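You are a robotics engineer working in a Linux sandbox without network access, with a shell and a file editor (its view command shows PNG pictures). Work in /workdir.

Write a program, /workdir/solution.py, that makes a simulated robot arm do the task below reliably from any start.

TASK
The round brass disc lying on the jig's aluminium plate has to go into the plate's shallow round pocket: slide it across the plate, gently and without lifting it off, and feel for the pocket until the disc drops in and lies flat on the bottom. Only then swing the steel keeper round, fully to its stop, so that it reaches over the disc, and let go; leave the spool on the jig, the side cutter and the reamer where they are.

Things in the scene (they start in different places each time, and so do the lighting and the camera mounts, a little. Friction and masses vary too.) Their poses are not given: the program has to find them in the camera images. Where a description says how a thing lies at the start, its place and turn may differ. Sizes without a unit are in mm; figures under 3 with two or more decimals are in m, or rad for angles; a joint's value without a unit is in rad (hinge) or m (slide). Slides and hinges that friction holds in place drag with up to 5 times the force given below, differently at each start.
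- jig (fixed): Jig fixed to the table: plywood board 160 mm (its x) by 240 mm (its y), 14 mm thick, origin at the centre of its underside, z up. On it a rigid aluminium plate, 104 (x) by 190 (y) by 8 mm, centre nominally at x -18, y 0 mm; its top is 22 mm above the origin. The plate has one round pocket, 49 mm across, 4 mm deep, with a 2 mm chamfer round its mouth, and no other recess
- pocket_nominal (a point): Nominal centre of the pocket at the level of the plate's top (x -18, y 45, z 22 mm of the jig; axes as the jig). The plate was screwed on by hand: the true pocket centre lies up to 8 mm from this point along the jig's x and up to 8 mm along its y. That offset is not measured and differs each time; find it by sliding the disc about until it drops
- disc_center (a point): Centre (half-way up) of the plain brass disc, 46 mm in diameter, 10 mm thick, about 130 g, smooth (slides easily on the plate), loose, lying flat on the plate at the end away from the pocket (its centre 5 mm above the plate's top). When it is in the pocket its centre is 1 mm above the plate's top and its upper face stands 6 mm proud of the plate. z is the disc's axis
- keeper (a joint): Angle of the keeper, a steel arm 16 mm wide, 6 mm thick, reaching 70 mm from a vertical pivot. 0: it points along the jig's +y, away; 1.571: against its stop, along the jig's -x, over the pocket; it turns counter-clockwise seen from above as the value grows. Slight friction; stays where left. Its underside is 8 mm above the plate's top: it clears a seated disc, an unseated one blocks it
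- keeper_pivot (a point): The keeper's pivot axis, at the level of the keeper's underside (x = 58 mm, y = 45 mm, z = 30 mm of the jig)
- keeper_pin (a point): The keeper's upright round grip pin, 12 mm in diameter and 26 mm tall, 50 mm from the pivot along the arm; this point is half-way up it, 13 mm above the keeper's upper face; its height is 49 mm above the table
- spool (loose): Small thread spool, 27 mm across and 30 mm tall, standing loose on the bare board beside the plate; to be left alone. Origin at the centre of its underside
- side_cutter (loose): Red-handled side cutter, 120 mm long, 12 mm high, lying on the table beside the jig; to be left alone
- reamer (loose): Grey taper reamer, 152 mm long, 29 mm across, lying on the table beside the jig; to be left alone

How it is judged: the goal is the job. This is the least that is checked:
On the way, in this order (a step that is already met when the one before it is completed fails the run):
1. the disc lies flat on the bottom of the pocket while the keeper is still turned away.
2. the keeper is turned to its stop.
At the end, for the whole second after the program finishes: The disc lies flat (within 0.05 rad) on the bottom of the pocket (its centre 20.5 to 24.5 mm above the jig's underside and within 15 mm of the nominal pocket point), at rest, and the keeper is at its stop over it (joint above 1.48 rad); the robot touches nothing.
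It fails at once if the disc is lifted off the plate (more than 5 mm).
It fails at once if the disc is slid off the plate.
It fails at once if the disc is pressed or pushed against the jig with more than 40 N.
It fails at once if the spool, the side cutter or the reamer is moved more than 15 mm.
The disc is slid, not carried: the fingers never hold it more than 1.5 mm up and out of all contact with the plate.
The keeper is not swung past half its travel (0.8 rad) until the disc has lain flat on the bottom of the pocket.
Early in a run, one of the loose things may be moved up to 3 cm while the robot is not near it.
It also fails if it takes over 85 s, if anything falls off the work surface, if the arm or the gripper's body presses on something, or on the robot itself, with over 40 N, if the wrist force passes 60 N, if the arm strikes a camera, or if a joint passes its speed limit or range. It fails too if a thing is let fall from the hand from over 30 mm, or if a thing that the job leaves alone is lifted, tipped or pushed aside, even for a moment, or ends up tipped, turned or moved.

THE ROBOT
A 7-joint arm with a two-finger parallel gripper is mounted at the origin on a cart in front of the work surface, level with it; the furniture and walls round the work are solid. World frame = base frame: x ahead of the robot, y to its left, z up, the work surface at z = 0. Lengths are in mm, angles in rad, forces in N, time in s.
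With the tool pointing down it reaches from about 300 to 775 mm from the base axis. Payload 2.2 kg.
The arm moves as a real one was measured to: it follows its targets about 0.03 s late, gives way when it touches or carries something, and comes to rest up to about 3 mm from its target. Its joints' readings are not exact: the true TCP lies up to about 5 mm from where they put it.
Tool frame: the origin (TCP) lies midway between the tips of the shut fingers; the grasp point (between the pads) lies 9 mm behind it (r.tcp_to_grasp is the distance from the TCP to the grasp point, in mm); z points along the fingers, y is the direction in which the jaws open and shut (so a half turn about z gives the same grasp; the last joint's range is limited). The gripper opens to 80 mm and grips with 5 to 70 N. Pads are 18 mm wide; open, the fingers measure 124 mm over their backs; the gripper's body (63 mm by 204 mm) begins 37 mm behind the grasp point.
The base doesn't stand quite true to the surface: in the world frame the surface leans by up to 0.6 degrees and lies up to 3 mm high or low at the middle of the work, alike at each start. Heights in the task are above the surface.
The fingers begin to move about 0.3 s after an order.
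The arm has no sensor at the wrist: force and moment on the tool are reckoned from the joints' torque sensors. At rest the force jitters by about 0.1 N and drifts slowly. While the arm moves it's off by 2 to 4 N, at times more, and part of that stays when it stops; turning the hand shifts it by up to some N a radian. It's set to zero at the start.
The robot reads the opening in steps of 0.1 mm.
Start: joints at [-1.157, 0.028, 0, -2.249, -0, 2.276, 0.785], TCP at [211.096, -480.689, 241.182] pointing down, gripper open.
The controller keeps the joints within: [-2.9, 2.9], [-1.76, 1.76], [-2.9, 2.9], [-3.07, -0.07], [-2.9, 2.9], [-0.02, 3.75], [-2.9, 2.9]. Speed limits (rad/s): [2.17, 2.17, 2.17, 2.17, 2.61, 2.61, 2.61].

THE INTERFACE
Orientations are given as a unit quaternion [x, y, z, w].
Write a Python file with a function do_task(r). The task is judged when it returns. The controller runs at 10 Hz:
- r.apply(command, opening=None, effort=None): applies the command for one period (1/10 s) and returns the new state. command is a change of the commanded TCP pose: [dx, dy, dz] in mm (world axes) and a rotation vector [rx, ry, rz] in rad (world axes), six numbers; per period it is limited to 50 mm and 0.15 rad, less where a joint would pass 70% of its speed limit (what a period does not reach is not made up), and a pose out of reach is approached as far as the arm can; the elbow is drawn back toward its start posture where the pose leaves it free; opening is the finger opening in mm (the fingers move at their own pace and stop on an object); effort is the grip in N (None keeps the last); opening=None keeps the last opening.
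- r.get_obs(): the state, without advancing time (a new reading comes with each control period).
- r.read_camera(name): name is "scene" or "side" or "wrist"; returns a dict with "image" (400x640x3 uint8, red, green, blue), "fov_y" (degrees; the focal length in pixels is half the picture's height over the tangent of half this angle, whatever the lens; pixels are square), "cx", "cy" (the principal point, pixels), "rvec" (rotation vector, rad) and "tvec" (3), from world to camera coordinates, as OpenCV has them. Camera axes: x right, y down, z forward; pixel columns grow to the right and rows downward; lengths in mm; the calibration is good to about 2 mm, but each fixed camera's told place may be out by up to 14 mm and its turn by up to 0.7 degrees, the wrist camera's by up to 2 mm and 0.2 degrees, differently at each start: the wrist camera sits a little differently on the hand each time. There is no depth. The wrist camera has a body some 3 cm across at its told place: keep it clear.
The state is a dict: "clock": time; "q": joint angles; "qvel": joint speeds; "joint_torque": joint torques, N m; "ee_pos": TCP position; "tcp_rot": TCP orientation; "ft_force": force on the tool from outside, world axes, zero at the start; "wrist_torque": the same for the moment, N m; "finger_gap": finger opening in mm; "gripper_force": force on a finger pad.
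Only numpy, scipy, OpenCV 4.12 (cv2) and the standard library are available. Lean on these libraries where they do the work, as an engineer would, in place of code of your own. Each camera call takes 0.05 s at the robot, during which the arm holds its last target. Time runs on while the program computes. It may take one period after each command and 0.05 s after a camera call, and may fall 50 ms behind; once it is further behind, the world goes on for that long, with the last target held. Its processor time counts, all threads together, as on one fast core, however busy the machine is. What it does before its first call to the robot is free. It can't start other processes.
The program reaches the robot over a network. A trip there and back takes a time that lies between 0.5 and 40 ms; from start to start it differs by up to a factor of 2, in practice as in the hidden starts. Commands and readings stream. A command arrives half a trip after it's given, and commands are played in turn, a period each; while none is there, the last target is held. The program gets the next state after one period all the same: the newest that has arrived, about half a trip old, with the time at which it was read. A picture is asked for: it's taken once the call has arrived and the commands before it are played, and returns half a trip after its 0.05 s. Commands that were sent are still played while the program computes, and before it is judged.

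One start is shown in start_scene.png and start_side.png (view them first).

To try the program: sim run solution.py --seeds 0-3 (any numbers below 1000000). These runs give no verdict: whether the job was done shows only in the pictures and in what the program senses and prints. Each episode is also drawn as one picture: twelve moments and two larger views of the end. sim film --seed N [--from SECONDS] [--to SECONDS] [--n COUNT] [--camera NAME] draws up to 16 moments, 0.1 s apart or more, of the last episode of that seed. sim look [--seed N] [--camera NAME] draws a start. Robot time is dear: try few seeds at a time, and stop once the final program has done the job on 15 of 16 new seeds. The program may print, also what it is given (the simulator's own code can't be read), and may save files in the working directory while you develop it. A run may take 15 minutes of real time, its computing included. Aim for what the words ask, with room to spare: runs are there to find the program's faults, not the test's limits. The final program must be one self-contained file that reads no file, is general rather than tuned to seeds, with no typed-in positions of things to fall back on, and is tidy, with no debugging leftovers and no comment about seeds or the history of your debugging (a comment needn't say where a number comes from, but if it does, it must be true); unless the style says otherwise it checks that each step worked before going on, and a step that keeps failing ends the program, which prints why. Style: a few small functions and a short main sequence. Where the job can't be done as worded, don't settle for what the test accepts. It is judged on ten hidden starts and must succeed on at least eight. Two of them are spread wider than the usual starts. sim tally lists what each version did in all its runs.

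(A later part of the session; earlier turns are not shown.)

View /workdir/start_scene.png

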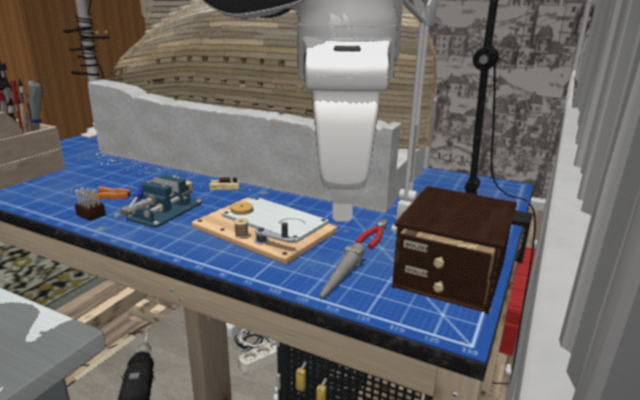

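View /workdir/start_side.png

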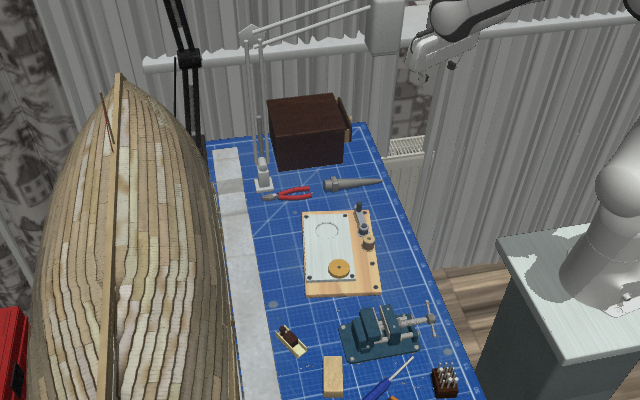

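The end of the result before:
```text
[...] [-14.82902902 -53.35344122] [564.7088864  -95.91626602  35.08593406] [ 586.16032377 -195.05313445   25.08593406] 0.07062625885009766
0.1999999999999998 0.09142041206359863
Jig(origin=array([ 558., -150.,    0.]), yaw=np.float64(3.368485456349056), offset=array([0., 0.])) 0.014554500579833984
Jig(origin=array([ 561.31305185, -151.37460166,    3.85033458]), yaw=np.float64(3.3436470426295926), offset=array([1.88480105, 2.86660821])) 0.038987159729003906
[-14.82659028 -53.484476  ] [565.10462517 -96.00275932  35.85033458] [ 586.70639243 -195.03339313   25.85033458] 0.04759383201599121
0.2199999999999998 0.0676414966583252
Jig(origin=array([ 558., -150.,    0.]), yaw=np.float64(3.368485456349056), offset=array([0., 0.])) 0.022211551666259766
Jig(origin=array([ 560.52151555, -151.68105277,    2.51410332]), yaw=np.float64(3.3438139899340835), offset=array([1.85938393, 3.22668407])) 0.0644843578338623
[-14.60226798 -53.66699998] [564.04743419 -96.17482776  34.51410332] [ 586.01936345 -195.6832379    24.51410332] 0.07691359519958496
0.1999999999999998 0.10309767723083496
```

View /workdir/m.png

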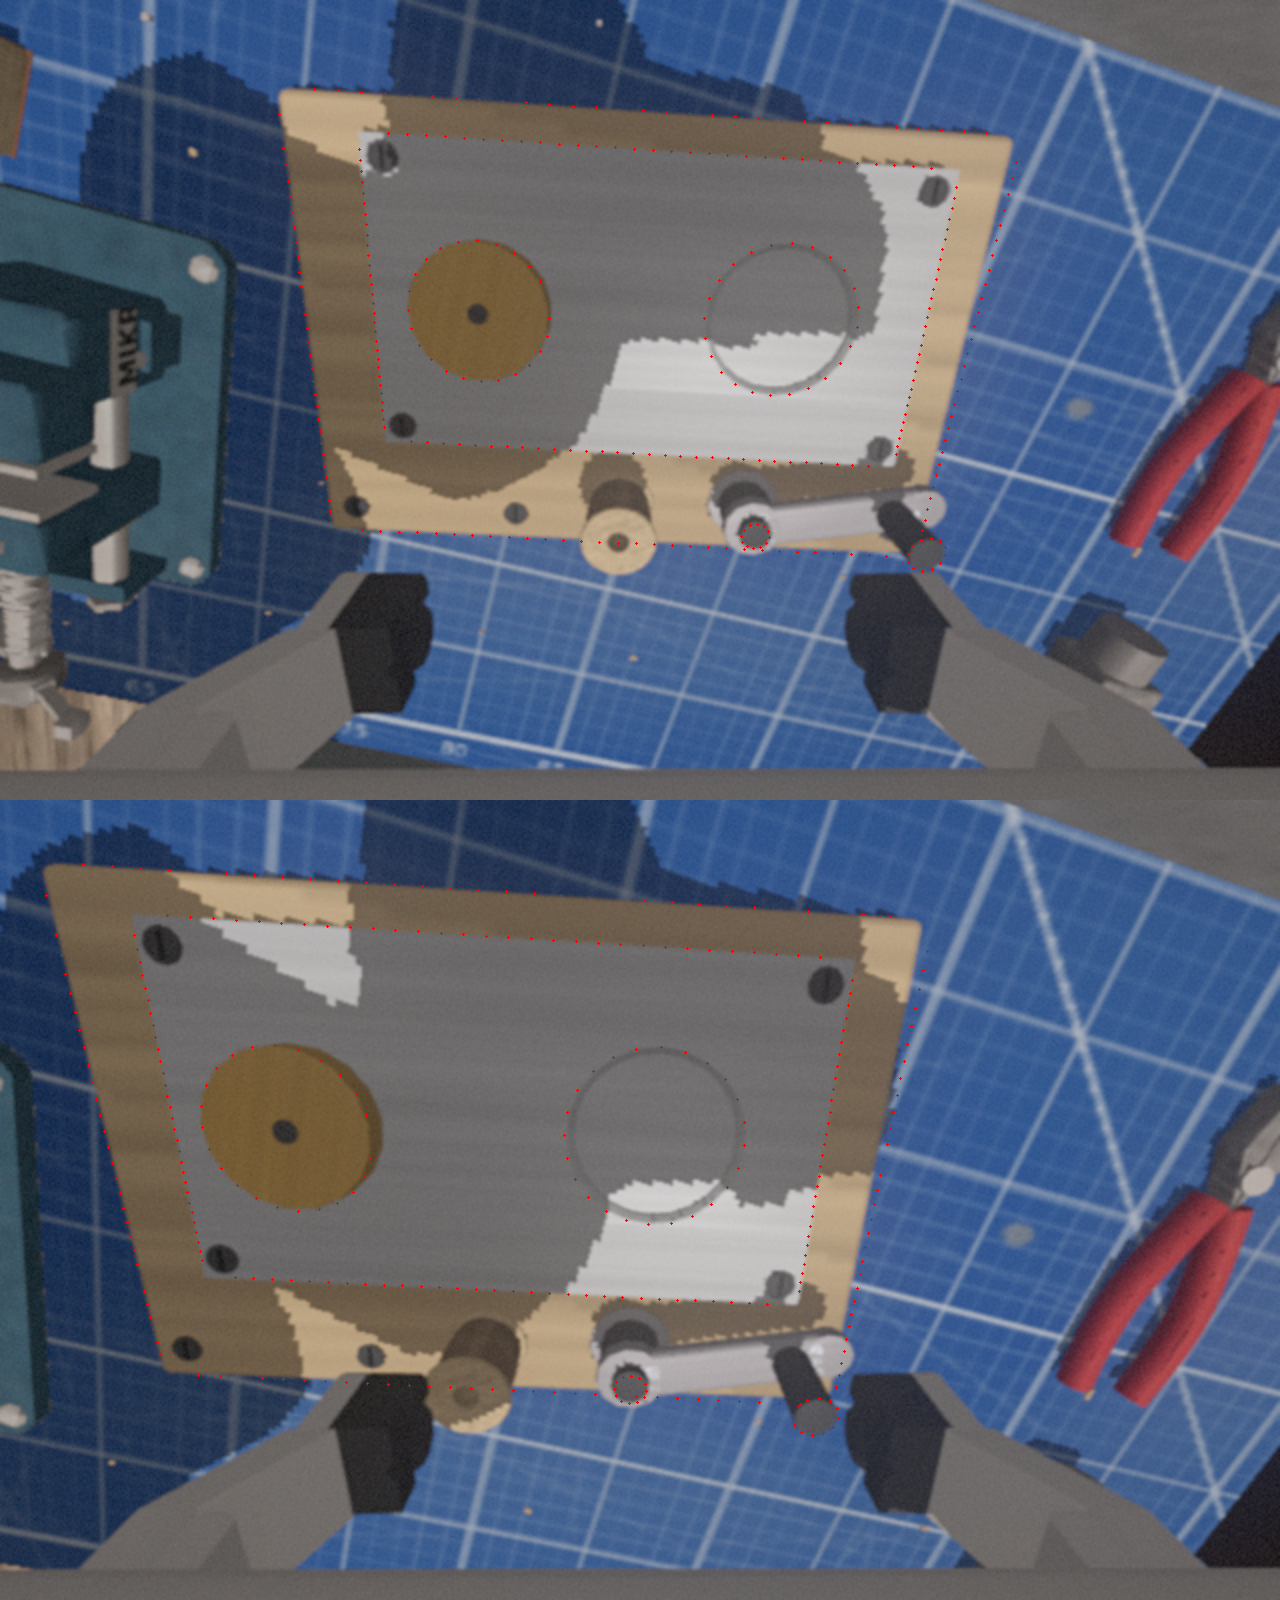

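```bash
cd /workdir; cp solution.py vision_part.py; cat > motion_part.py <<'E'


# ---------------------------------------------------------------- moving

class Arm:
    """Keeps the commanded pose, tool pointing down, and watches the force."""

    def __init__(self, r):
        self.r, self.obs = r, r.get_obs()
        self.target = self.pos.copy()
        self.rot = Rotation.from_quat(self.obs["tcp_rot"])
        tool_x = self.rot.apply([1, 0, 0])
        self.yaw = np.arctan2(tool_x[1], tool_x[0])
        self.bias = np.zeros(3)

    @property
    def pos(self):
        return np.asarray(self.obs["ee_pos"], float)

    @property
    def force(self):
        return self.obs["ft_force"] - self.bias

    def step(self, target, yaw=None, **grip):
        self.yaw = self.yaw if yaw is None else yaw
        rot = Rotation.from_euler("xz", [np.pi, self.yaw])
        self.obs = self.r.apply(np.r_[target - self.target, (rot * self.rot.inv()).as_rotvec()], **grip)
        self.target, self.rot = np.array(target, float), rot
        if np.linalg.norm(self.force) > BUMP:
            raise Failure(f"unexpected force of {np.linalg.norm(self.force):.0f} N")

    def wait(self, seconds, **grip):
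        for _ in range(round(seconds / PERIOD)):
            self.step(self.target, **grip)

    def move(self, goal, yaw=None, speed=200.0, **grip):
        start, start_yaw = self.target, self.yaw
        turn = 0.0 if yaw is None else yaw - start_yaw
        count = int(1.5 * max(np.linalg.norm(goal - start) / speed, abs(turn) / 1.0) / PERIOD) + 2
        for u in np.arange(1, count + 1) / count:
            u = u * u * (3 - 2 * u)
            self.step(start + u * (goal - start), start_yaw + u * turn, **grip)

    def settle(self, goal):
        """In free air: take out the resting error and zero the force."""
        self.wait(0.3)
        self.step(self.target + np.clip(goal - self.pos, -4, 4))
        self.wait(0.3)
        self.bias = np.array(self.obs["ft_force"], float)

    def rise(self, height, **grip):
        self.move(np.r_[self.target[:2], height], speed=100.0, **grip)

    def press_step(self, shift=(0.0, 0.0)):
        """Move sideways by `shift` while holding the fingertip force at PRESS."""
        lift = np.clip(0.1 * (self.force[2] - PRESS), -0.8, 1.5)
        self.step(self.target + np.r_[shift, lift])


def look(arm, jig, height=130.0):
    """Wrist picture of the whole jig, the open fingers out of the way."""
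    back = rot2(jig.hand_yaw) @ [-55.0, 0.0]
    arm.move(jig.origin + np.r_[back, height], jig.hand_yaw, opening=80)
    arm.wait(0.5)
    return View(arm.r.read_camera("wrist"))


# ---------------------------------------------------------------- the job

def locate_jig(arm):
    jig = match_jig(View(arm.r.read_camera("side")), (500.0, 0.0), 520.0, np.radians(np.arange(0, 360, 5)))
    # Draw in toward the base first, clear of what hangs over the bench.
    arm.move(np.r_[arm.target[:2] * 360 / np.linalg.norm(arm.target[:2]), 200.0])
    view = look(arm, jig, 170.0)
    jig = fit_jig(view, match_jig(view, jig.origin[:2], 230.0, jig.yaw + np.radians(np.arange(-12, 13, 2))))
    view = look(arm, jig)
    return fit_jig(view, jig), view


def touch_disc(arm, jig, disc):
    """Bring the shut fingertips down on the disc's middle and press."""
    above = jig.world(disc, PLATE_TOP + DISC_HEIGHT + 10)
    arm.move(above + [0, 0, 40], opening=0, effort=30)
    arm.move(above, speed=100.0)
    arm.settle(above)
    while arm.force[2] < 0.7 * PRESS:
        arm.press_step()
        if arm.pos[2] < above[2] - 22:
            raise Failure("the fingertips did not meet the disc")
    for _ in range(6):
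        arm.press_step()


def drag(arm, goal, speed):
    """Slide the pressed disc until the fingertips are at `goal`."""
    shift = goal - arm.pos[:2]
    count = int(np.linalg.norm(shift) / speed / PERIOD) + 1
    for _ in range(count):
        arm.press_step(shift / count)


def do_task(r):
    arm = Arm(r)
    jig, view = locate_jig(arm)
    disc = find_disc(view, jig, 32); angle = find_keeper(view, jig)
    print(jig, disc, angle)
    touch_disc(arm, jig, disc)
    goal = arm.pos[:2] + rot2(jig.yaw) @ (jig.pocket - disc)
    print('touch', arm.obs['clock'], arm.pos - jig.world(disc,32), goal)
    way = (goal - arm.pos[:2]) / np.linalg.norm(goal - arm.pos[:2])
    drag(arm, goal - 20 * way, 25)
    drag(arm, goal, 8)
    for _ in range(10): arm.press_step()
    c = arm.target[:2].copy()
    for p in list(circle(3, 20))+[np.zeros(2)]*4: arm.press_step(c + p - arm.target[:2])
    arm.rise(jig.origin[2] + 80)
    view = look(arm, jig); jig = fit_jig(view, jig)
    print(jig, find_disc(view, jig, 28) - jig.pocket, find_keeper(view, jig))
    if np.linalg.norm(find_disc(view, jig, 28) - jig.pocket)>2.5: return
    grasp = jig.world(pin_place(angle), 45)
    arm.move(grasp + [0,0,30], jig.hand_yaw + angle - KEEPER_STOP, opening=36)
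    arm.settle(grasp + [0,0,30])
    arm.move(arm.target - [0,0,30], speed=60)
    arm.wait(1.2, opening=0, effort=10)
    off = arm.target - grasp
    print('grip', arm.obs['clock'], arm.obs['finger_gap'])
    for a in np.r_[np.arange(angle, 1.45, 0.04), np.arange(1.45, 1.75, 0.015)]:
        arm.step(jig.world(pin_place(a), 45) + off, jig.hand_yaw + a - KEEPER_STOP)
        if np.linalg.norm(arm.force) > 14: break
    print('end', a, arm.obs['clock'])
    arm.wait(1.0, opening=36)
    arm.rise(jig.origin[2] + 80)
    view = look(arm, jig); jig = fit_jig(view, jig)
    print(jig, find_keeper(view, jig)); print(find_disc(view, jig, 28) - jig.pocket)
E
cat > wrap.py <<'E'

import pickle, time, os
_do = do_task
class _Rec:
    def __init__(s, r): s.r=r; s.log=[]; s.shots=[]; s.tcp_to_grasp=r.tcp_to_grasp; s.t=r.get_obs()['ee_pos'].copy()
    def get_obs(s): return s.r.get_obs()
    def apply(s,c,**k):
        o=s.r.apply(c,**k); s.t=s.t+c[:3]; s.log.append((s.t,o)); return o
    def read_camera(s,n):
        c=s.r.read_camera(n); s.shots.append((n,c,s.r.get_obs())); return c
def do_task(r):
    q=_Rec(r)
    try: _do(q)
    finally:
        name='/workdir/logs/%d.pkl'%(time.time()*1000); print(name)
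        pickle.dump((q.log,q.shots),open(name,'wb'))
E
mkdir -p logs; cat vision_part.py motion_part.py wrap.py > dev.py; sim run dev.py --seeds 21
cat > plot.py <<'E'
import pickle,sys,glob,numpy as np
L,S=pickle.load(open(sys.argv[1] if sys.argv[1]!='-' else sorted(glob.glob('logs/*'))[-1],'rb'))
np.set_printoptions(precision=1,suppress=True,floatmode='fixed')
for t,o in L[::int(sys.argv[2])]:
    if o['ee_pos'][2]<56: print('%.1f'%o['clock'],o['ee_pos'],t-o['ee_pos'],o['ft_force'],'%.1f'%o['finger_gap'])
E
python3 plot.py - 1
```

```text
seed 21: ran (36.27 s, 0.38 s of it while the program computed)
  peaks (forces smoothed over 0.04 s; joint_speed as a share of its limit): {'wrist_N': 10.63, 'joint_speed': 0.28}
  printed:
    Jig(origin=array([ 547.25086892, -194.48555706,    2.79177298]), yaw=np.float64(2.8830085632976585), offset=array([ 8.55925128, -5.4795442 ])) [-14.0130739  -40.62632278] 0.3799999999999997
    touch 11.2083 [-0.58674709  0.17764887  1.00151661] [ 545.68514033 -234.92854036]
    Jig(origin=array([ 547.44835387, -194.36175855,    2.96795098]), yaw=np.float64(2.8825907995804254), offset=array([ 8.62047687, -5.47867726])) [-1.07756518  0.85405058] 0.3799999999999997
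    grip 27.1333 11.76
    end 1.749999999999998 31.9333
    Jig(origin=array([ 547.80603021, -192.65583511,    2.84265908]), yaw=np.float64(2.884253943313018), offset=array([ 8.50496971, -3.65857159])) 1.5599999999999992
    [-0.7861499   1.28869658]
    /workdir/logs/1799215507683.pkl
seed 21 drawn, picture: /workdir/pics/film_3_21.png
1 run
7.8 [ 569.9 -159.4   53.4] [ 1.2  0.6 -2.4] [1.2 1.4 2.4] 0.4
7.9 [ 570.0 -159.3   48.1] [ 1.2  0.5 -1.6] [1.1 1.8 1.5] 0.4
8.0 [ 570.2 -159.3   44.9] [ 1.0  0.5 -0.1] [0.6 1.7 0.8] 0.4
8.1 [ 570.5 -159.4   44.6] [0.7 0.6 0.2] [0.4 1.4 1.1] 0.4
8.2 [ 571.0 -159.5   44.9] [ 0.2  0.7 -0.1] [0.2 1.6 0.9] 0.4
8.3 [ 571.0 -159.5   44.9] [ 0.2  0.7 -0.1] [0.1 1.5 0.8] 0.4
8.4 [ 571.0 -159.3   44.8] [ 0.4  1.2 -0.1] [0.0 1.2 0.7] 0.4
8.5 [ 571.2 -158.5   44.8] [ 0.2  0.5 -0.1] [0.4 1.2 0.9] 0.4
8.6 [ 571.2 -158.5   44.8] [ 0.2  0.5 -0.1] [0.2 1.0 0.7] 0.4
8.7 [ 571.1 -158.9   44.8] [ 0.3  0.8 -0.0] [0.2 0.9 0.5] 0.4
8.8 [ 571.1 -158.9   44.7] [ 0.4  0.8 -0.8] [0.1 1.1 0.7] 0.4
8.9 [ 571.0 -158.7   44.4] [ 0.4  0.6 -1.3] [0.3 1.1 0.7] 0.4
9.0 [ 570.6 -158.6   43.5] [ 0.8  0.5 -1.1] [0.2 1.7 0.5] 0.4
9.1 [ 570.6 -158.6   42.5] [ 0.8  0.6 -1.0] [0.1 1.7 0.8] 0.4
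9.2 [ 570.5 -158.6   41.7] [ 0.9  0.6 -1.0] [0.4 1.9 0.8] 0.4
9.3 [ 570.5 -158.6   41.0] [ 0.9  0.5 -1.1] [0.5 1.6 0.8] 0.4
9.4 [ 570.5 -158.6   40.3] [ 0.9  0.5 -1.1] [0.8 1.6 1.2] 0.4
9.5 [ 570.5 -158.6   39.5] [ 0.9  0.5 -1.0] [0.4 1.5 1.4] 0.4
9.6 [ 570.5 -158.6   38.8] [ 0.9  0.6 -1.0] [0.4 1.5 1.3] 0.4
9.7 [ 570.5 -158.6   38.1] [ 0.9  0.5 -1.0] [0.4 1.7 1.6] 0.4
9.8 [ 570.5 -158.6   37.4] [ 0.9  0.5 -1.0] [-0.2  2.0  1.0] 0.4
9.9 [ 570.5 -158.6   36.7] [ 0.9  0.5 -1.1] [0.0 2.0 1.1] 0.4
10.0 [ 570.5 -158.6   35.9] [ 0.9  0.5 -1.1] [-0.5  2.4  4.2] 0.4
10.1 [ 570.7 -158.6   35.9] [ 0.8  0.6 -1.5] [-0.6  2.5  2.9] 0.4
10.2 [ 570.6 -158.6   35.9] [ 0.8  0.6 -2.0] [-0.7  2.4  4.0] 0.4
10.3 [ 570.6 -158.6   35.9] [ 0.8  0.5 -2.5] [-0.7  2.4  4.5] 0.4
10.4 [ 570.6 -158.6   35.8] [ 0.8  0.6 -2.8] [-1.2  2.6  5.6] 0.4
10.5 [ 570.6 -158.6   35.8] [ 0.8  0.6 -3.1] [-1.2  2.6  6.0] 0.4
10.6 [ 570.6 -158.6   35.8] [ 0.8  0.5 -3.4] [-1.5  2.7  6.7] 0.4
10.7 [ 570.6 -158.6   35.8] [ 0.8  0.6 -3.5] [-1.7  2.6  7.0] 0.4
10.8 [ 570.6 -158.6   35.8] [ 0.8  0.5 -3.7] [-1.6  2.8  7.6] 0.4
10.9 [ 570.6 -158.6   35.8] [ 0.8  0.5 -3.8] [-1.9  2.6  7.7] 0.4
11.0 [ 570.6 -158.6   35.8] [ 0.8  0.6 -3.9] [-2.0  2.7  8.1] 0.4
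11.1 [ 570.6 -158.6   35.8] [ 0.8  0.5 -3.9] [-2.1  2.8  8.4] 0.4
11.2 [ 570.6 -158.6   35.8] [ 0.8  0.6 -3.9] [-2.2  2.8  8.5] 0.4
11.3 [ 570.7 -158.8   35.8] [ 0.0 -1.5 -3.9] [-0.5  4.7  7.5] 0.4
11.4 [ 570.8 -160.4   35.8] [-0.9 -2.2 -4.0] [0.6 5.1 7.0] 0.4
11.5 [ 570.4 -163.0   35.8] [-1.2 -1.9 -4.1] [1.5 4.8 7.2] 0.4
11.6 [ 569.7 -165.6   35.7] [-1.3 -1.6 -4.2] [1.4 5.5 7.5] 0.4
11.7 [ 569.0 -167.9   35.7] [-1.4 -1.6 -4.3] [1.3 5.0 7.2] 0.4
11.8 [ 568.4 -170.1   35.7] [-1.5 -1.7 -4.5] [1.7 4.9 7.5] 0.4
11.9 [ 567.7 -172.3   35.7] [-1.6 -1.8 -4.5] [1.2 5.0 8.0] 0.4
12.0 [ 567.0 -174.7   35.7] [-1.6 -1.7 -4.6] [1.5 4.5 7.9] 0.4
12.1 [ 566.3 -177.0   35.7] [-1.6 -1.7 -4.7] [1.2 4.4 8.3] 0.4
12.2 [ 565.6 -179.2   35.7] [-1.7 -1.7 -4.7] [1.4 5.0 7.9] 0.4
12.3 [ 564.9 -181.5   35.6] [-1.7 -1.7 -4.7] [1.2 4.6 8.2] 0.4
12.4 [ 564.1 -183.8   35.6] [-1.7 -1.7 -4.7] [1.3 5.1 7.4] 0.4
12.5 [ 563.4 -186.1   35.6] [-1.7 -1.7 -4.8] [2.0 5.3 8.4] 0.4
12.6 [ 562.7 -188.4   35.6] [-1.7 -1.8 -4.8] [2.1 4.9 8.5] 0.4
12.7 [ 561.9 -190.6   35.6] [-1.7 -1.8 -4.8] [1.2 5.3 8.4] 0.4
12.8 [ 561.1 -192.9   35.6] [-1.7 -1.8 -4.8] [1.2 5.1 8.9] 0.4
12.9 [ 560.3 -195.2   35.6] [-1.6 -1.8 -4.8] [0.4 4.8 8.9] 0.4
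13.0 [ 559.5 -197.5   35.6] [-1.6 -1.8 -4.8] [0.7 5.4 8.4] 0.4
13.1 [ 558.8 -199.8   35.6] [-1.6 -1.8 -4.8] [1.0 4.5 8.8] 0.4
13.2 [ 558.1 -202.1   35.6] [-1.6 -1.8 -4.7] [0.7 4.3 8.3] 0.4
13.3 [ 557.3 -204.4   35.6] [-1.6 -1.8 -4.7] [0.4 4.6 8.1] 0.4
13.4 [ 556.6 -206.7   35.5] [-1.6 -1.8 -4.8] [0.7 5.1 8.2] 0.4
13.5 [ 555.9 -209.0   35.5] [-1.7 -1.8 -4.8] [0.6 4.8 8.0] 0.4
13.6 [ 555.1 -211.3   35.5] [-1.7 -1.8 -4.8] [1.8 4.4 8.5] 0.4
13.7 [ 554.4 -213.6   35.5] [-1.7 -1.8 -4.8] [2.2 4.5 8.1] 0.4
13.8 [ 553.9 -215.4   35.5] [-1.5 -0.7 -4.9] [1.7 4.0 8.3] 0.4
13.9 [ 553.7 -215.7   35.5] [-1.6 -1.1 -4.9] [1.7 3.6 8.4] 0.4
14.0 [ 553.7 -215.9   35.5] [-1.9 -1.7 -4.9] [2.0 3.9 8.4] 0.4
14.1 [ 553.3 -216.8   35.5] [-1.8 -1.5 -4.9] [2.3 3.8 8.4] 0.4
14.2 [ 552.9 -217.8   35.5] [-1.7 -1.2 -4.9] [2.6 3.7 8.9] 0.4
14.3 [ 552.6 -218.5   35.5] [-1.7 -1.3 -4.9] [2.2 3.8 8.5] 0.4
14.4 [ 552.4 -219.1   35.5] [-1.8 -1.4 -4.9] [2.3 4.0 8.6] 0.4
14.5 [ 552.1 -219.8   35.5] [-1.8 -1.4 -4.9] [2.5 4.5 8.4] 0.4
14.6 [ 551.8 -220.6   35.5] [-1.8 -1.3 -4.9] [2.4 4.2 8.5] 0.4
14.7 [ 551.5 -221.4   35.5] [-1.8 -1.3 -4.9] [2.3 4.2 8.5] 0.4
14.8 [ 551.2 -222.1   35.5] [-1.8 -1.4 -4.9] [2.1 4.2 8.7] 0.4
14.9 [ 550.9 -222.8   35.5] [-1.8 -1.4 -4.9] [1.9 4.2 8.6] 0.4
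15.0 [ 550.6 -223.6   35.5] [-1.8 -1.4 -4.9] [1.8 4.2 8.2] 0.4
15.1 [ 550.3 -224.3   35.5] [-1.8 -1.4 -4.9] [1.7 4.3 8.5] 0.4
15.2 [ 550.0 -225.0   35.4] [-1.8 -1.4 -4.9] [1.6 4.2 8.2] 0.4
15.3 [ 549.7 -225.7   35.4] [-1.8 -1.4 -4.9] [2.0 4.3 8.3] 0.4
15.4 [ 549.4 -226.5   35.4] [-1.8 -1.4 -4.9] [2.0 4.2 8.2] 0.4
15.5 [ 549.1 -227.2   35.4] [-1.8 -1.4 -5.0] [2.1 4.5 8.4] 0.4
15.6 [ 548.8 -227.9   35.4] [-1.8 -1.5 -5.0] [2.1 4.4 8.7] 0.4
15.7 [ 548.5 -228.6   35.4] [-1.8 -1.5 -4.9] [2.2 4.2 8.7] 0.4
15.8 [ 548.2 -229.5   35.4] [-1.8 -1.4 -4.9] [2.2 3.9 8.8] 0.4
15.9 [ 547.7 -230.6   35.3] [-1.7 -1.0 -4.8] [1.9 3.1 8.1] 0.4
16.0 [ 546.8 -232.4   35.0] [-1.0  0.1 -4.6] [2.0 2.5 8.0] 0.4
16.1 [ 546.1 -233.6   34.6] [-0.7  0.6 -4.2] [2.3 2.0 8.1] 0.4
16.2 [ 545.9 -234.1   34.3] [-0.8  0.3 -3.9] [2.1 2.5 7.5] 0.4
16.3 [ 545.8 -234.2   34.2] [-1.0 -0.3 -4.0] [2.6 3.0 7.0] 0.4
16.4 [ 544.3 -234.6   31.7] [ 0.2 -0.6 -1.6] [2.3 2.5 2.2] 0.4
16.5 [ 544.5 -235.6   31.6] [-0.2 -0.3 -2.1] [ 1.2  5.0 10.3] 0.4
16.6 [ 544.4 -236.1   31.6] [-0.5 -0.6 -2.0] [1.7 3.3 4.2] 0.4
16.7 [ 544.3 -236.4   31.6] [-0.4 -0.3 -2.4] [1.7 3.2 4.1] 0.4
16.8 [ 544.3 -236.5   31.6] [-0.3 -0.3 -2.8] [1.5 3.3 5.2] 0.4
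16.9 [ 544.3 -236.5   31.6] [-0.3 -0.3 -3.2] [1.4 3.3 6.0] 0.4
17.0 [ 544.3 -236.5   31.6] [-0.3 -0.3 -3.4] [1.2 3.7 6.6] 0.4
17.1 [ 544.3 -236.5   31.6] [-0.3 -0.3 -3.6] [1.1 3.7 6.8] 0.4
17.2 [ 544.3 -236.4   31.5] [-0.3 -0.3 -3.7] [1.0 3.7 7.3] 0.4
17.3 [ 544.3 -236.5   31.5] [-0.3 -0.3 -3.9] [0.9 3.7 7.7] 0.4
17.4 [ 544.3 -236.4   31.5] [-0.3 -0.3 -3.9] [0.9 3.6 7.7] 0.4
17.5 [ 544.2 -236.5   31.5] [-0.3 -0.3 -4.0] [0.7 3.6 8.1] 0.4
17.6 [ 544.2 -236.5   31.5] [-0.3 -0.3 -4.1] [0.7 3.8 7.9] 0.4
17.7 [ 544.9 -236.7   31.5] [ 2.1 -0.0 -4.2] [-1.3  3.6  8.4] 0.4
17.8 [ 545.7 -237.1   31.5] [ 1.1  1.3 -4.2] [-2.4  3.0  9.2] 0.4
17.9 [ 545.7 -237.0   31.5] [ 0.6  2.1 -4.1] [-2.9  2.2  9.3] 0.4
18.0 [ 545.7 -237.0   31.5] [ 0.0  2.7 -4.0] [-2.0  1.2  9.7] 0.4
18.1 [ 545.6 -237.0   31.5] [-0.8  3.1 -3.8] [-1.4  0.9  9.9] 0.4
18.2 [ 545.6 -236.9   31.5] [-1.6  3.2 -3.7] [0.2 0.5 9.2] 0.4
18.3 [ 545.5 -236.9   31.4] [-2.5  3.0 -3.6] [1.7 0.0 8.4] 0.4
18.4 [ 545.4 -236.8   31.4] [-3.2  2.5 -3.6] [2.6 0.3 8.4] 0.4
18.5 [ 545.0 -236.7   31.4] [-3.5  1.7 -3.6] [2.9 0.4 8.1] 0.4
18.6 [ 544.6 -236.7   31.4] [-3.5  0.9 -3.7] [3.2 1.5 8.3] 0.4
18.7 [ 544.4 -236.8   31.4] [-3.5  0.1 -3.7] [3.0 2.7 9.0] 0.4
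18.8 [ 544.2 -237.2   31.5] [-3.1 -0.5 -3.7] [2.3 3.7 9.5] 0.4
18.9 [ 543.9 -237.9   31.5] [-2.4 -0.6 -3.6] [2.1 3.6 9.5] 0.4
19.0 [ 543.7 -238.5   31.5] [-1.5 -0.6 -3.5] [1.7 4.4 8.5] 0.4
19.1 [ 543.8 -238.5   31.5] [-0.7 -1.0 -3.6] [1.2 4.0 7.6] 0.4
19.2 [ 543.8 -238.6   31.5] [ 0.1 -1.2 -3.7] [-0.3  4.6  7.8] 0.4
19.3 [ 544.1 -238.7   31.5] [ 0.8 -0.9 -3.8] [-1.6  4.1  8.4] 0.4
19.4 [ 544.5 -238.8   31.5] [ 1.2 -0.3 -3.8] [-2.1  4.0  9.2] 0.4
19.5 [ 544.9 -238.8   31.5] [ 1.5  0.3 -3.7] [-2.1  3.2  8.8] 0.4
19.6 [ 545.4 -238.7   31.5] [ 1.4  1.0 -3.7] [-2.2  1.9  8.5] 0.4
19.7 [ 545.4 -238.6   31.5] [-1.5  1.9 -3.6] [-0.2  0.5  9.5] 0.4
19.8 [ 545.4 -238.6   31.5] [-1.5  1.8 -3.5] [0.1 0.6 9.7] 0.4
19.9 [ 545.4 -238.6   31.5] [-1.5  1.8 -3.4] [0.1 0.4 9.3] 0.4
20.0 [ 545.4 -238.6   31.5] [-1.5  1.9 -3.3] [0.3 0.5 9.1] 0.4
20.1 [ 545.4 -238.6   31.5] [-1.5  1.9 -1.9] [0.9 0.4 6.1] 0.4
20.2 [ 545.1 -238.5   31.9] [-1.2  1.7  2.0] [1.0 0.7 1.0] 0.4
20.3 [ 544.7 -238.3   35.0] [-0.8  1.6  4.9] [ 0.5  0.0 -0.8] 0.4
20.4 [ 545.1 -238.4   43.6] [-1.2  1.7  3.8] [ 0.2 -0.1 -0.9] 0.4
20.5 [ 545.2 -238.5   53.0] [-1.2  1.8  2.4] [ 0.5  0.6 -0.7] 0.4
25.7 [ 485.4 -272.5   53.3] [ 0.8  0.0 -1.9] [ 0.5 -0.1  0.1] 36.0
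25.8 [ 485.5 -272.6   49.9] [ 0.7  0.0 -1.2] [0.4 0.2 0.1] 36.0
25.9 [ 485.6 -272.7   48.1] [ 0.6  0.1 -0.5] [ 0.6  0.2 -0.0] 36.0
26.0 [ 485.8 -272.7   48.0] [ 0.4  0.2 -0.4] [0.5 0.2 0.0] 36.0
26.1 [ 486.0 -272.9   48.1] [ 0.2  0.3 -0.5] [0.3 0.3 0.0] 36.0
26.2 [ 486.0 -272.8   48.0] [ 0.3  0.3 -0.4] [ 0.3  0.4 -0.1] 36.0
26.3 [ 485.9 -272.8   48.0] [ 0.3  0.3 -0.4] [ 0.2  0.2 -0.0] 30.6
26.4 [ 485.9 -272.8   47.9] [ 0.3  0.3 -0.3] [0.3 0.2 0.1] 21.1
26.5 [ 486.0 -272.8   48.0] [ 0.2  0.3 -0.4] [ 0.5 -0.3 -0.9] 11.8
26.6 [ 486.0 -272.8   47.9] [ 0.2  0.3 -0.3] [0.1 0.5 0.1] 11.8
26.7 [ 486.0 -272.8   47.9] [ 0.2  0.3 -0.3] [-0.1  0.6  0.7] 11.8
26.8 [ 486.0 -272.8   47.9] [ 0.2  0.3 -0.3] [-0.1  0.6  1.0] 11.8
26.9 [ 486.0 -272.8   47.9] [ 0.2  0.3 -0.3] [-0.4  0.8  1.5] 11.8
27.0 [ 486.0 -272.9   47.8] [ 0.2  0.3 -0.2] [-0.8  0.8  1.7] 11.8
27.1 [ 486.0 -272.8   47.8] [ 0.2  0.3 -0.2] [-0.9  0.9  2.0] 11.8
27.2 [ 486.0 -272.8   47.8] [ 0.2  0.3 -0.2] [-0.7  0.9  1.9] 11.8
27.3 [ 486.4 -272.7   48.0] [ 1.8  0.5 -0.4] [-0.6 -1.0 -2.5] 11.8
27.4 [ 488.3 -272.4   47.9] [ 1.9  0.6 -0.3] [-0.9 -1.8 -1.1] 11.8
27.5 [ 490.3 -272.1   47.9] [ 1.8  0.6 -0.3] [-1.6 -1.2 -1.3] 11.8
27.6 [ 492.2 -271.6   47.9] [ 1.8  0.7 -0.3] [-2.6 -1.8 -2.1] 11.8
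27.7 [ 494.2 -271.1   47.9] [ 1.8  0.7 -0.3] [-1.9 -1.5 -1.7] 11.8
27.8 [ 496.0 -270.5   47.9] [ 1.8  0.8 -0.2] [-2.3 -1.6 -1.2] 11.8
27.9 [ 497.9 -269.8   47.8] [ 1.8  0.8 -0.2] [-1.8 -1.9 -1.9] 11.8
28.0 [ 499.8 -269.0   47.8] [ 1.7  0.9 -0.2] [-1.8 -1.3 -1.2] 11.8
28.1 [ 501.6 -268.2   47.8] [ 1.7  0.9 -0.2] [-0.9 -1.4 -1.7] 11.8
28.2 [ 503.4 -267.3   47.8] [ 1.7  1.0 -0.2] [ 0.2 -1.7 -1.2] 11.8
28.3 [ 505.1 -266.3   47.8] [ 1.7  1.0 -0.2] [ 0.4 -1.4 -1.5] 11.8
28.4 [ 506.8 -265.2   47.8] [ 1.7  1.1 -0.1] [-0.3 -1.3 -1.7] 11.8
28.5 [ 508.5 -264.1   47.7] [ 1.6  1.2 -0.1] [-0.9 -1.9 -1.2] 11.8
28.6 [ 510.1 -262.9   47.7] [ 1.6  1.2 -0.1] [-0.3 -2.2 -0.7] 11.8
28.7 [ 511.6 -261.7   47.7] [ 1.6  1.2 -0.1] [-0.2 -2.7 -1.0] 11.8
28.8 [ 513.2 -260.4   47.7] [ 1.5  1.3 -0.1] [-0.3 -2.0 -2.0] 11.8
28.9 [ 514.6 -259.0   47.7] [ 1.5  1.3 -0.1] [-0.4 -2.2 -1.7] 11.8
29.0 [ 516.0 -257.6   47.7] [ 1.4  1.4 -0.1] [ 0.6 -2.9 -1.3] 11.8
29.1 [ 517.4 -256.1   47.7] [ 1.4  1.4 -0.1] [-0.3 -2.9 -1.9] 11.8
29.2 [ 518.6 -254.6   47.7] [ 1.4  1.4 -0.1] [-0.1 -2.4 -1.6] 11.8
29.3 [ 519.9 -253.0   47.7] [ 1.3  1.5 -0.1] [ 0.4 -1.9 -1.1] 11.8
29.4 [ 521.0 -251.4   47.7] [ 1.3  1.5 -0.1] [ 1.2 -2.3 -2.0] 11.8
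29.5 [ 522.1 -249.7   47.7] [ 1.2  1.6 -0.1] [ 0.9 -2.2 -1.1] 11.8
29.6 [ 523.1 -248.0   47.7] [ 1.2  1.6 -0.1] [ 0.8 -1.8 -1.0] 11.8
29.7 [ 524.1 -246.3   47.7] [ 1.1  1.6 -0.0] [ 1.0 -1.6 -2.2] 11.8
29.8 [ 525.0 -244.5   47.7] [ 1.1  1.7 -0.0] [ 0.7 -1.8 -1.7] 11.8
29.9 [ 525.7 -242.9   47.7] [ 1.0  1.5 -0.0] [-0.0 -1.1 -1.3] 11.8
30.0 [ 526.0 -242.2   47.7] [ 0.9  1.4 -0.0] [ 0.4 -0.4 -1.4] 11.8
30.1 [ 526.2 -241.7   47.6] [ 1.0  1.7 -0.0] [ 0.0  0.0 -1.5] 11.8
30.2 [ 526.5 -240.9   47.6] [ 0.9  1.6 -0.0] [-0.7  0.1 -0.8] 11.8
30.3 [ 526.8 -240.2   47.6] [0.9 1.5 0.0] [-0.9  0.1 -0.3] 11.8
30.4 [ 527.0 -239.4   47.6] [0.9 1.5 0.0] [-1.9 -0.1  0.6] 11.8
30.5 [ 527.3 -238.8   47.5] [0.8 1.6 0.1] [-2.0  0.0  2.3] 11.8
30.6 [ 527.5 -238.1   47.6] [0.8 1.6 0.1] [-2.8 -0.1  1.8] 11.8
30.7 [ 527.7 -237.4   47.6] [0.8 1.6 0.0] [-2.8  0.0  1.6] 11.8
30.8 [ 527.9 -236.7   47.6] [0.8 1.7 0.0] [-2.8 -0.0  1.6] 11.8
30.9 [ 528.1 -236.0   47.6] [0.8 1.7 0.0] [-2.3 -0.5  1.1] 11.8
31.0 [ 528.1 -235.7   47.6] [0.9 2.2 0.0] [-1.7 -1.4  1.0] 11.8
31.1 [ 528.1 -235.7   47.6] [1.1 2.9 0.1] [-2.5 -2.8  1.6] 11.8
31.2 [ 528.0 -235.6   47.6] [1.3 3.6 0.1] [-2.6 -3.4  1.3] 11.8
31.3 [ 527.9 -235.6   47.5] [1.5 4.2 0.1] [-3.1 -3.9  1.1] 11.8
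31.4 [ 527.8 -235.5   47.5] [1.7 4.9 0.1] [-3.3 -4.8  0.5] 11.8
31.5 [ 527.7 -235.5   47.5] [1.9 5.6 0.1] [-4.1 -5.7 -0.1] 11.8
31.6 [ 527.7 -235.4   47.6] [2.1 6.3 0.1] [-4.1 -7.1 -0.2] 11.8
31.7 [ 527.6 -235.4   47.6] [2.3 7.0 0.0] [-4.2 -8.3  0.1] 11.8
31.8 [ 527.5 -235.3   47.6] [2.5 7.7 0.1] [-4.5 -9.3  0.3] 11.8
31.9 [ 527.4 -235.3   47.6] [2.6 8.4 0.1] [ -4.9 -10.3   0.3] 11.8
32.0 [ 527.4 -235.3   47.6] [2.6 8.4 0.0] [ -4.9 -10.4   0.2] 11.8
32.1 [ 527.4 -235.3   47.6] [2.6 8.4 0.0] [ -4.9 -10.4   0.4] 11.8
32.2 [ 527.4 -235.3   47.6] [2.6 8.4 0.0] [ -4.8 -10.5   0.4] 11.8
32.3 [ 527.7 -232.9   47.5] [2.3 6.0 0.1] [-5.1 -5.0  1.5] 17.2
32.4 [ 529.3 -228.6   47.5] [0.8 1.8 0.1] [-1.2  0.6  1.1] 26.7
32.5 [ 530.8 -225.9   47.6] [-0.8 -0.9  0.0] [-0.7  1.3  0.6] 34.5
32.6 [ 530.2 -227.4   47.5] [-0.1  0.5  0.1] [-0.4  0.8  0.4] 35.8
32.7 [ 529.7 -228.4   47.5] [0.3 1.5 0.2] [-0.4  1.1  1.0] 36.0
32.8 [ 529.9 -227.7   47.4] [0.1 0.8 0.2] [-0.2  1.2  1.0] 36.0
32.9 [ 530.2 -227.3   47.4] [-0.1  0.4  0.3] [-0.3  1.3  1.3] 36.0
33.0 [ 530.3 -227.6   47.8] [-0.2  0.7  1.8] [-0.2  1.2  0.7] 36.0
33.1 [ 531.2 -228.3   50.9] [-1.1  1.4  3.7] [-0.8  0.5 -1.3] 36.0
```

View /workdir/pics/film_3_21.png

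```bash
cd /workdir; cat > shots.py <<'E'
import pickle,sys,glob,numpy as np,cv2
L,S=pickle.load(open(sys.argv[1] if sys.argv[1]!='-' else sorted(glob.glob('logs/*'))[-1],'rb'))
a=[c['image'][...,::-1] for n,c,o in S if n=='wrist']
while len(a)%2: a.append(a[0]*0)
cv2.imwrite('m.png',cv2.resize(np.vstack([np.hstack(a[i:i+2]) for i in range(0,len(a),2)]),None,fx=1.4,fy=1.4))
E
python3 shots.py -
```

View /workdir/m.png

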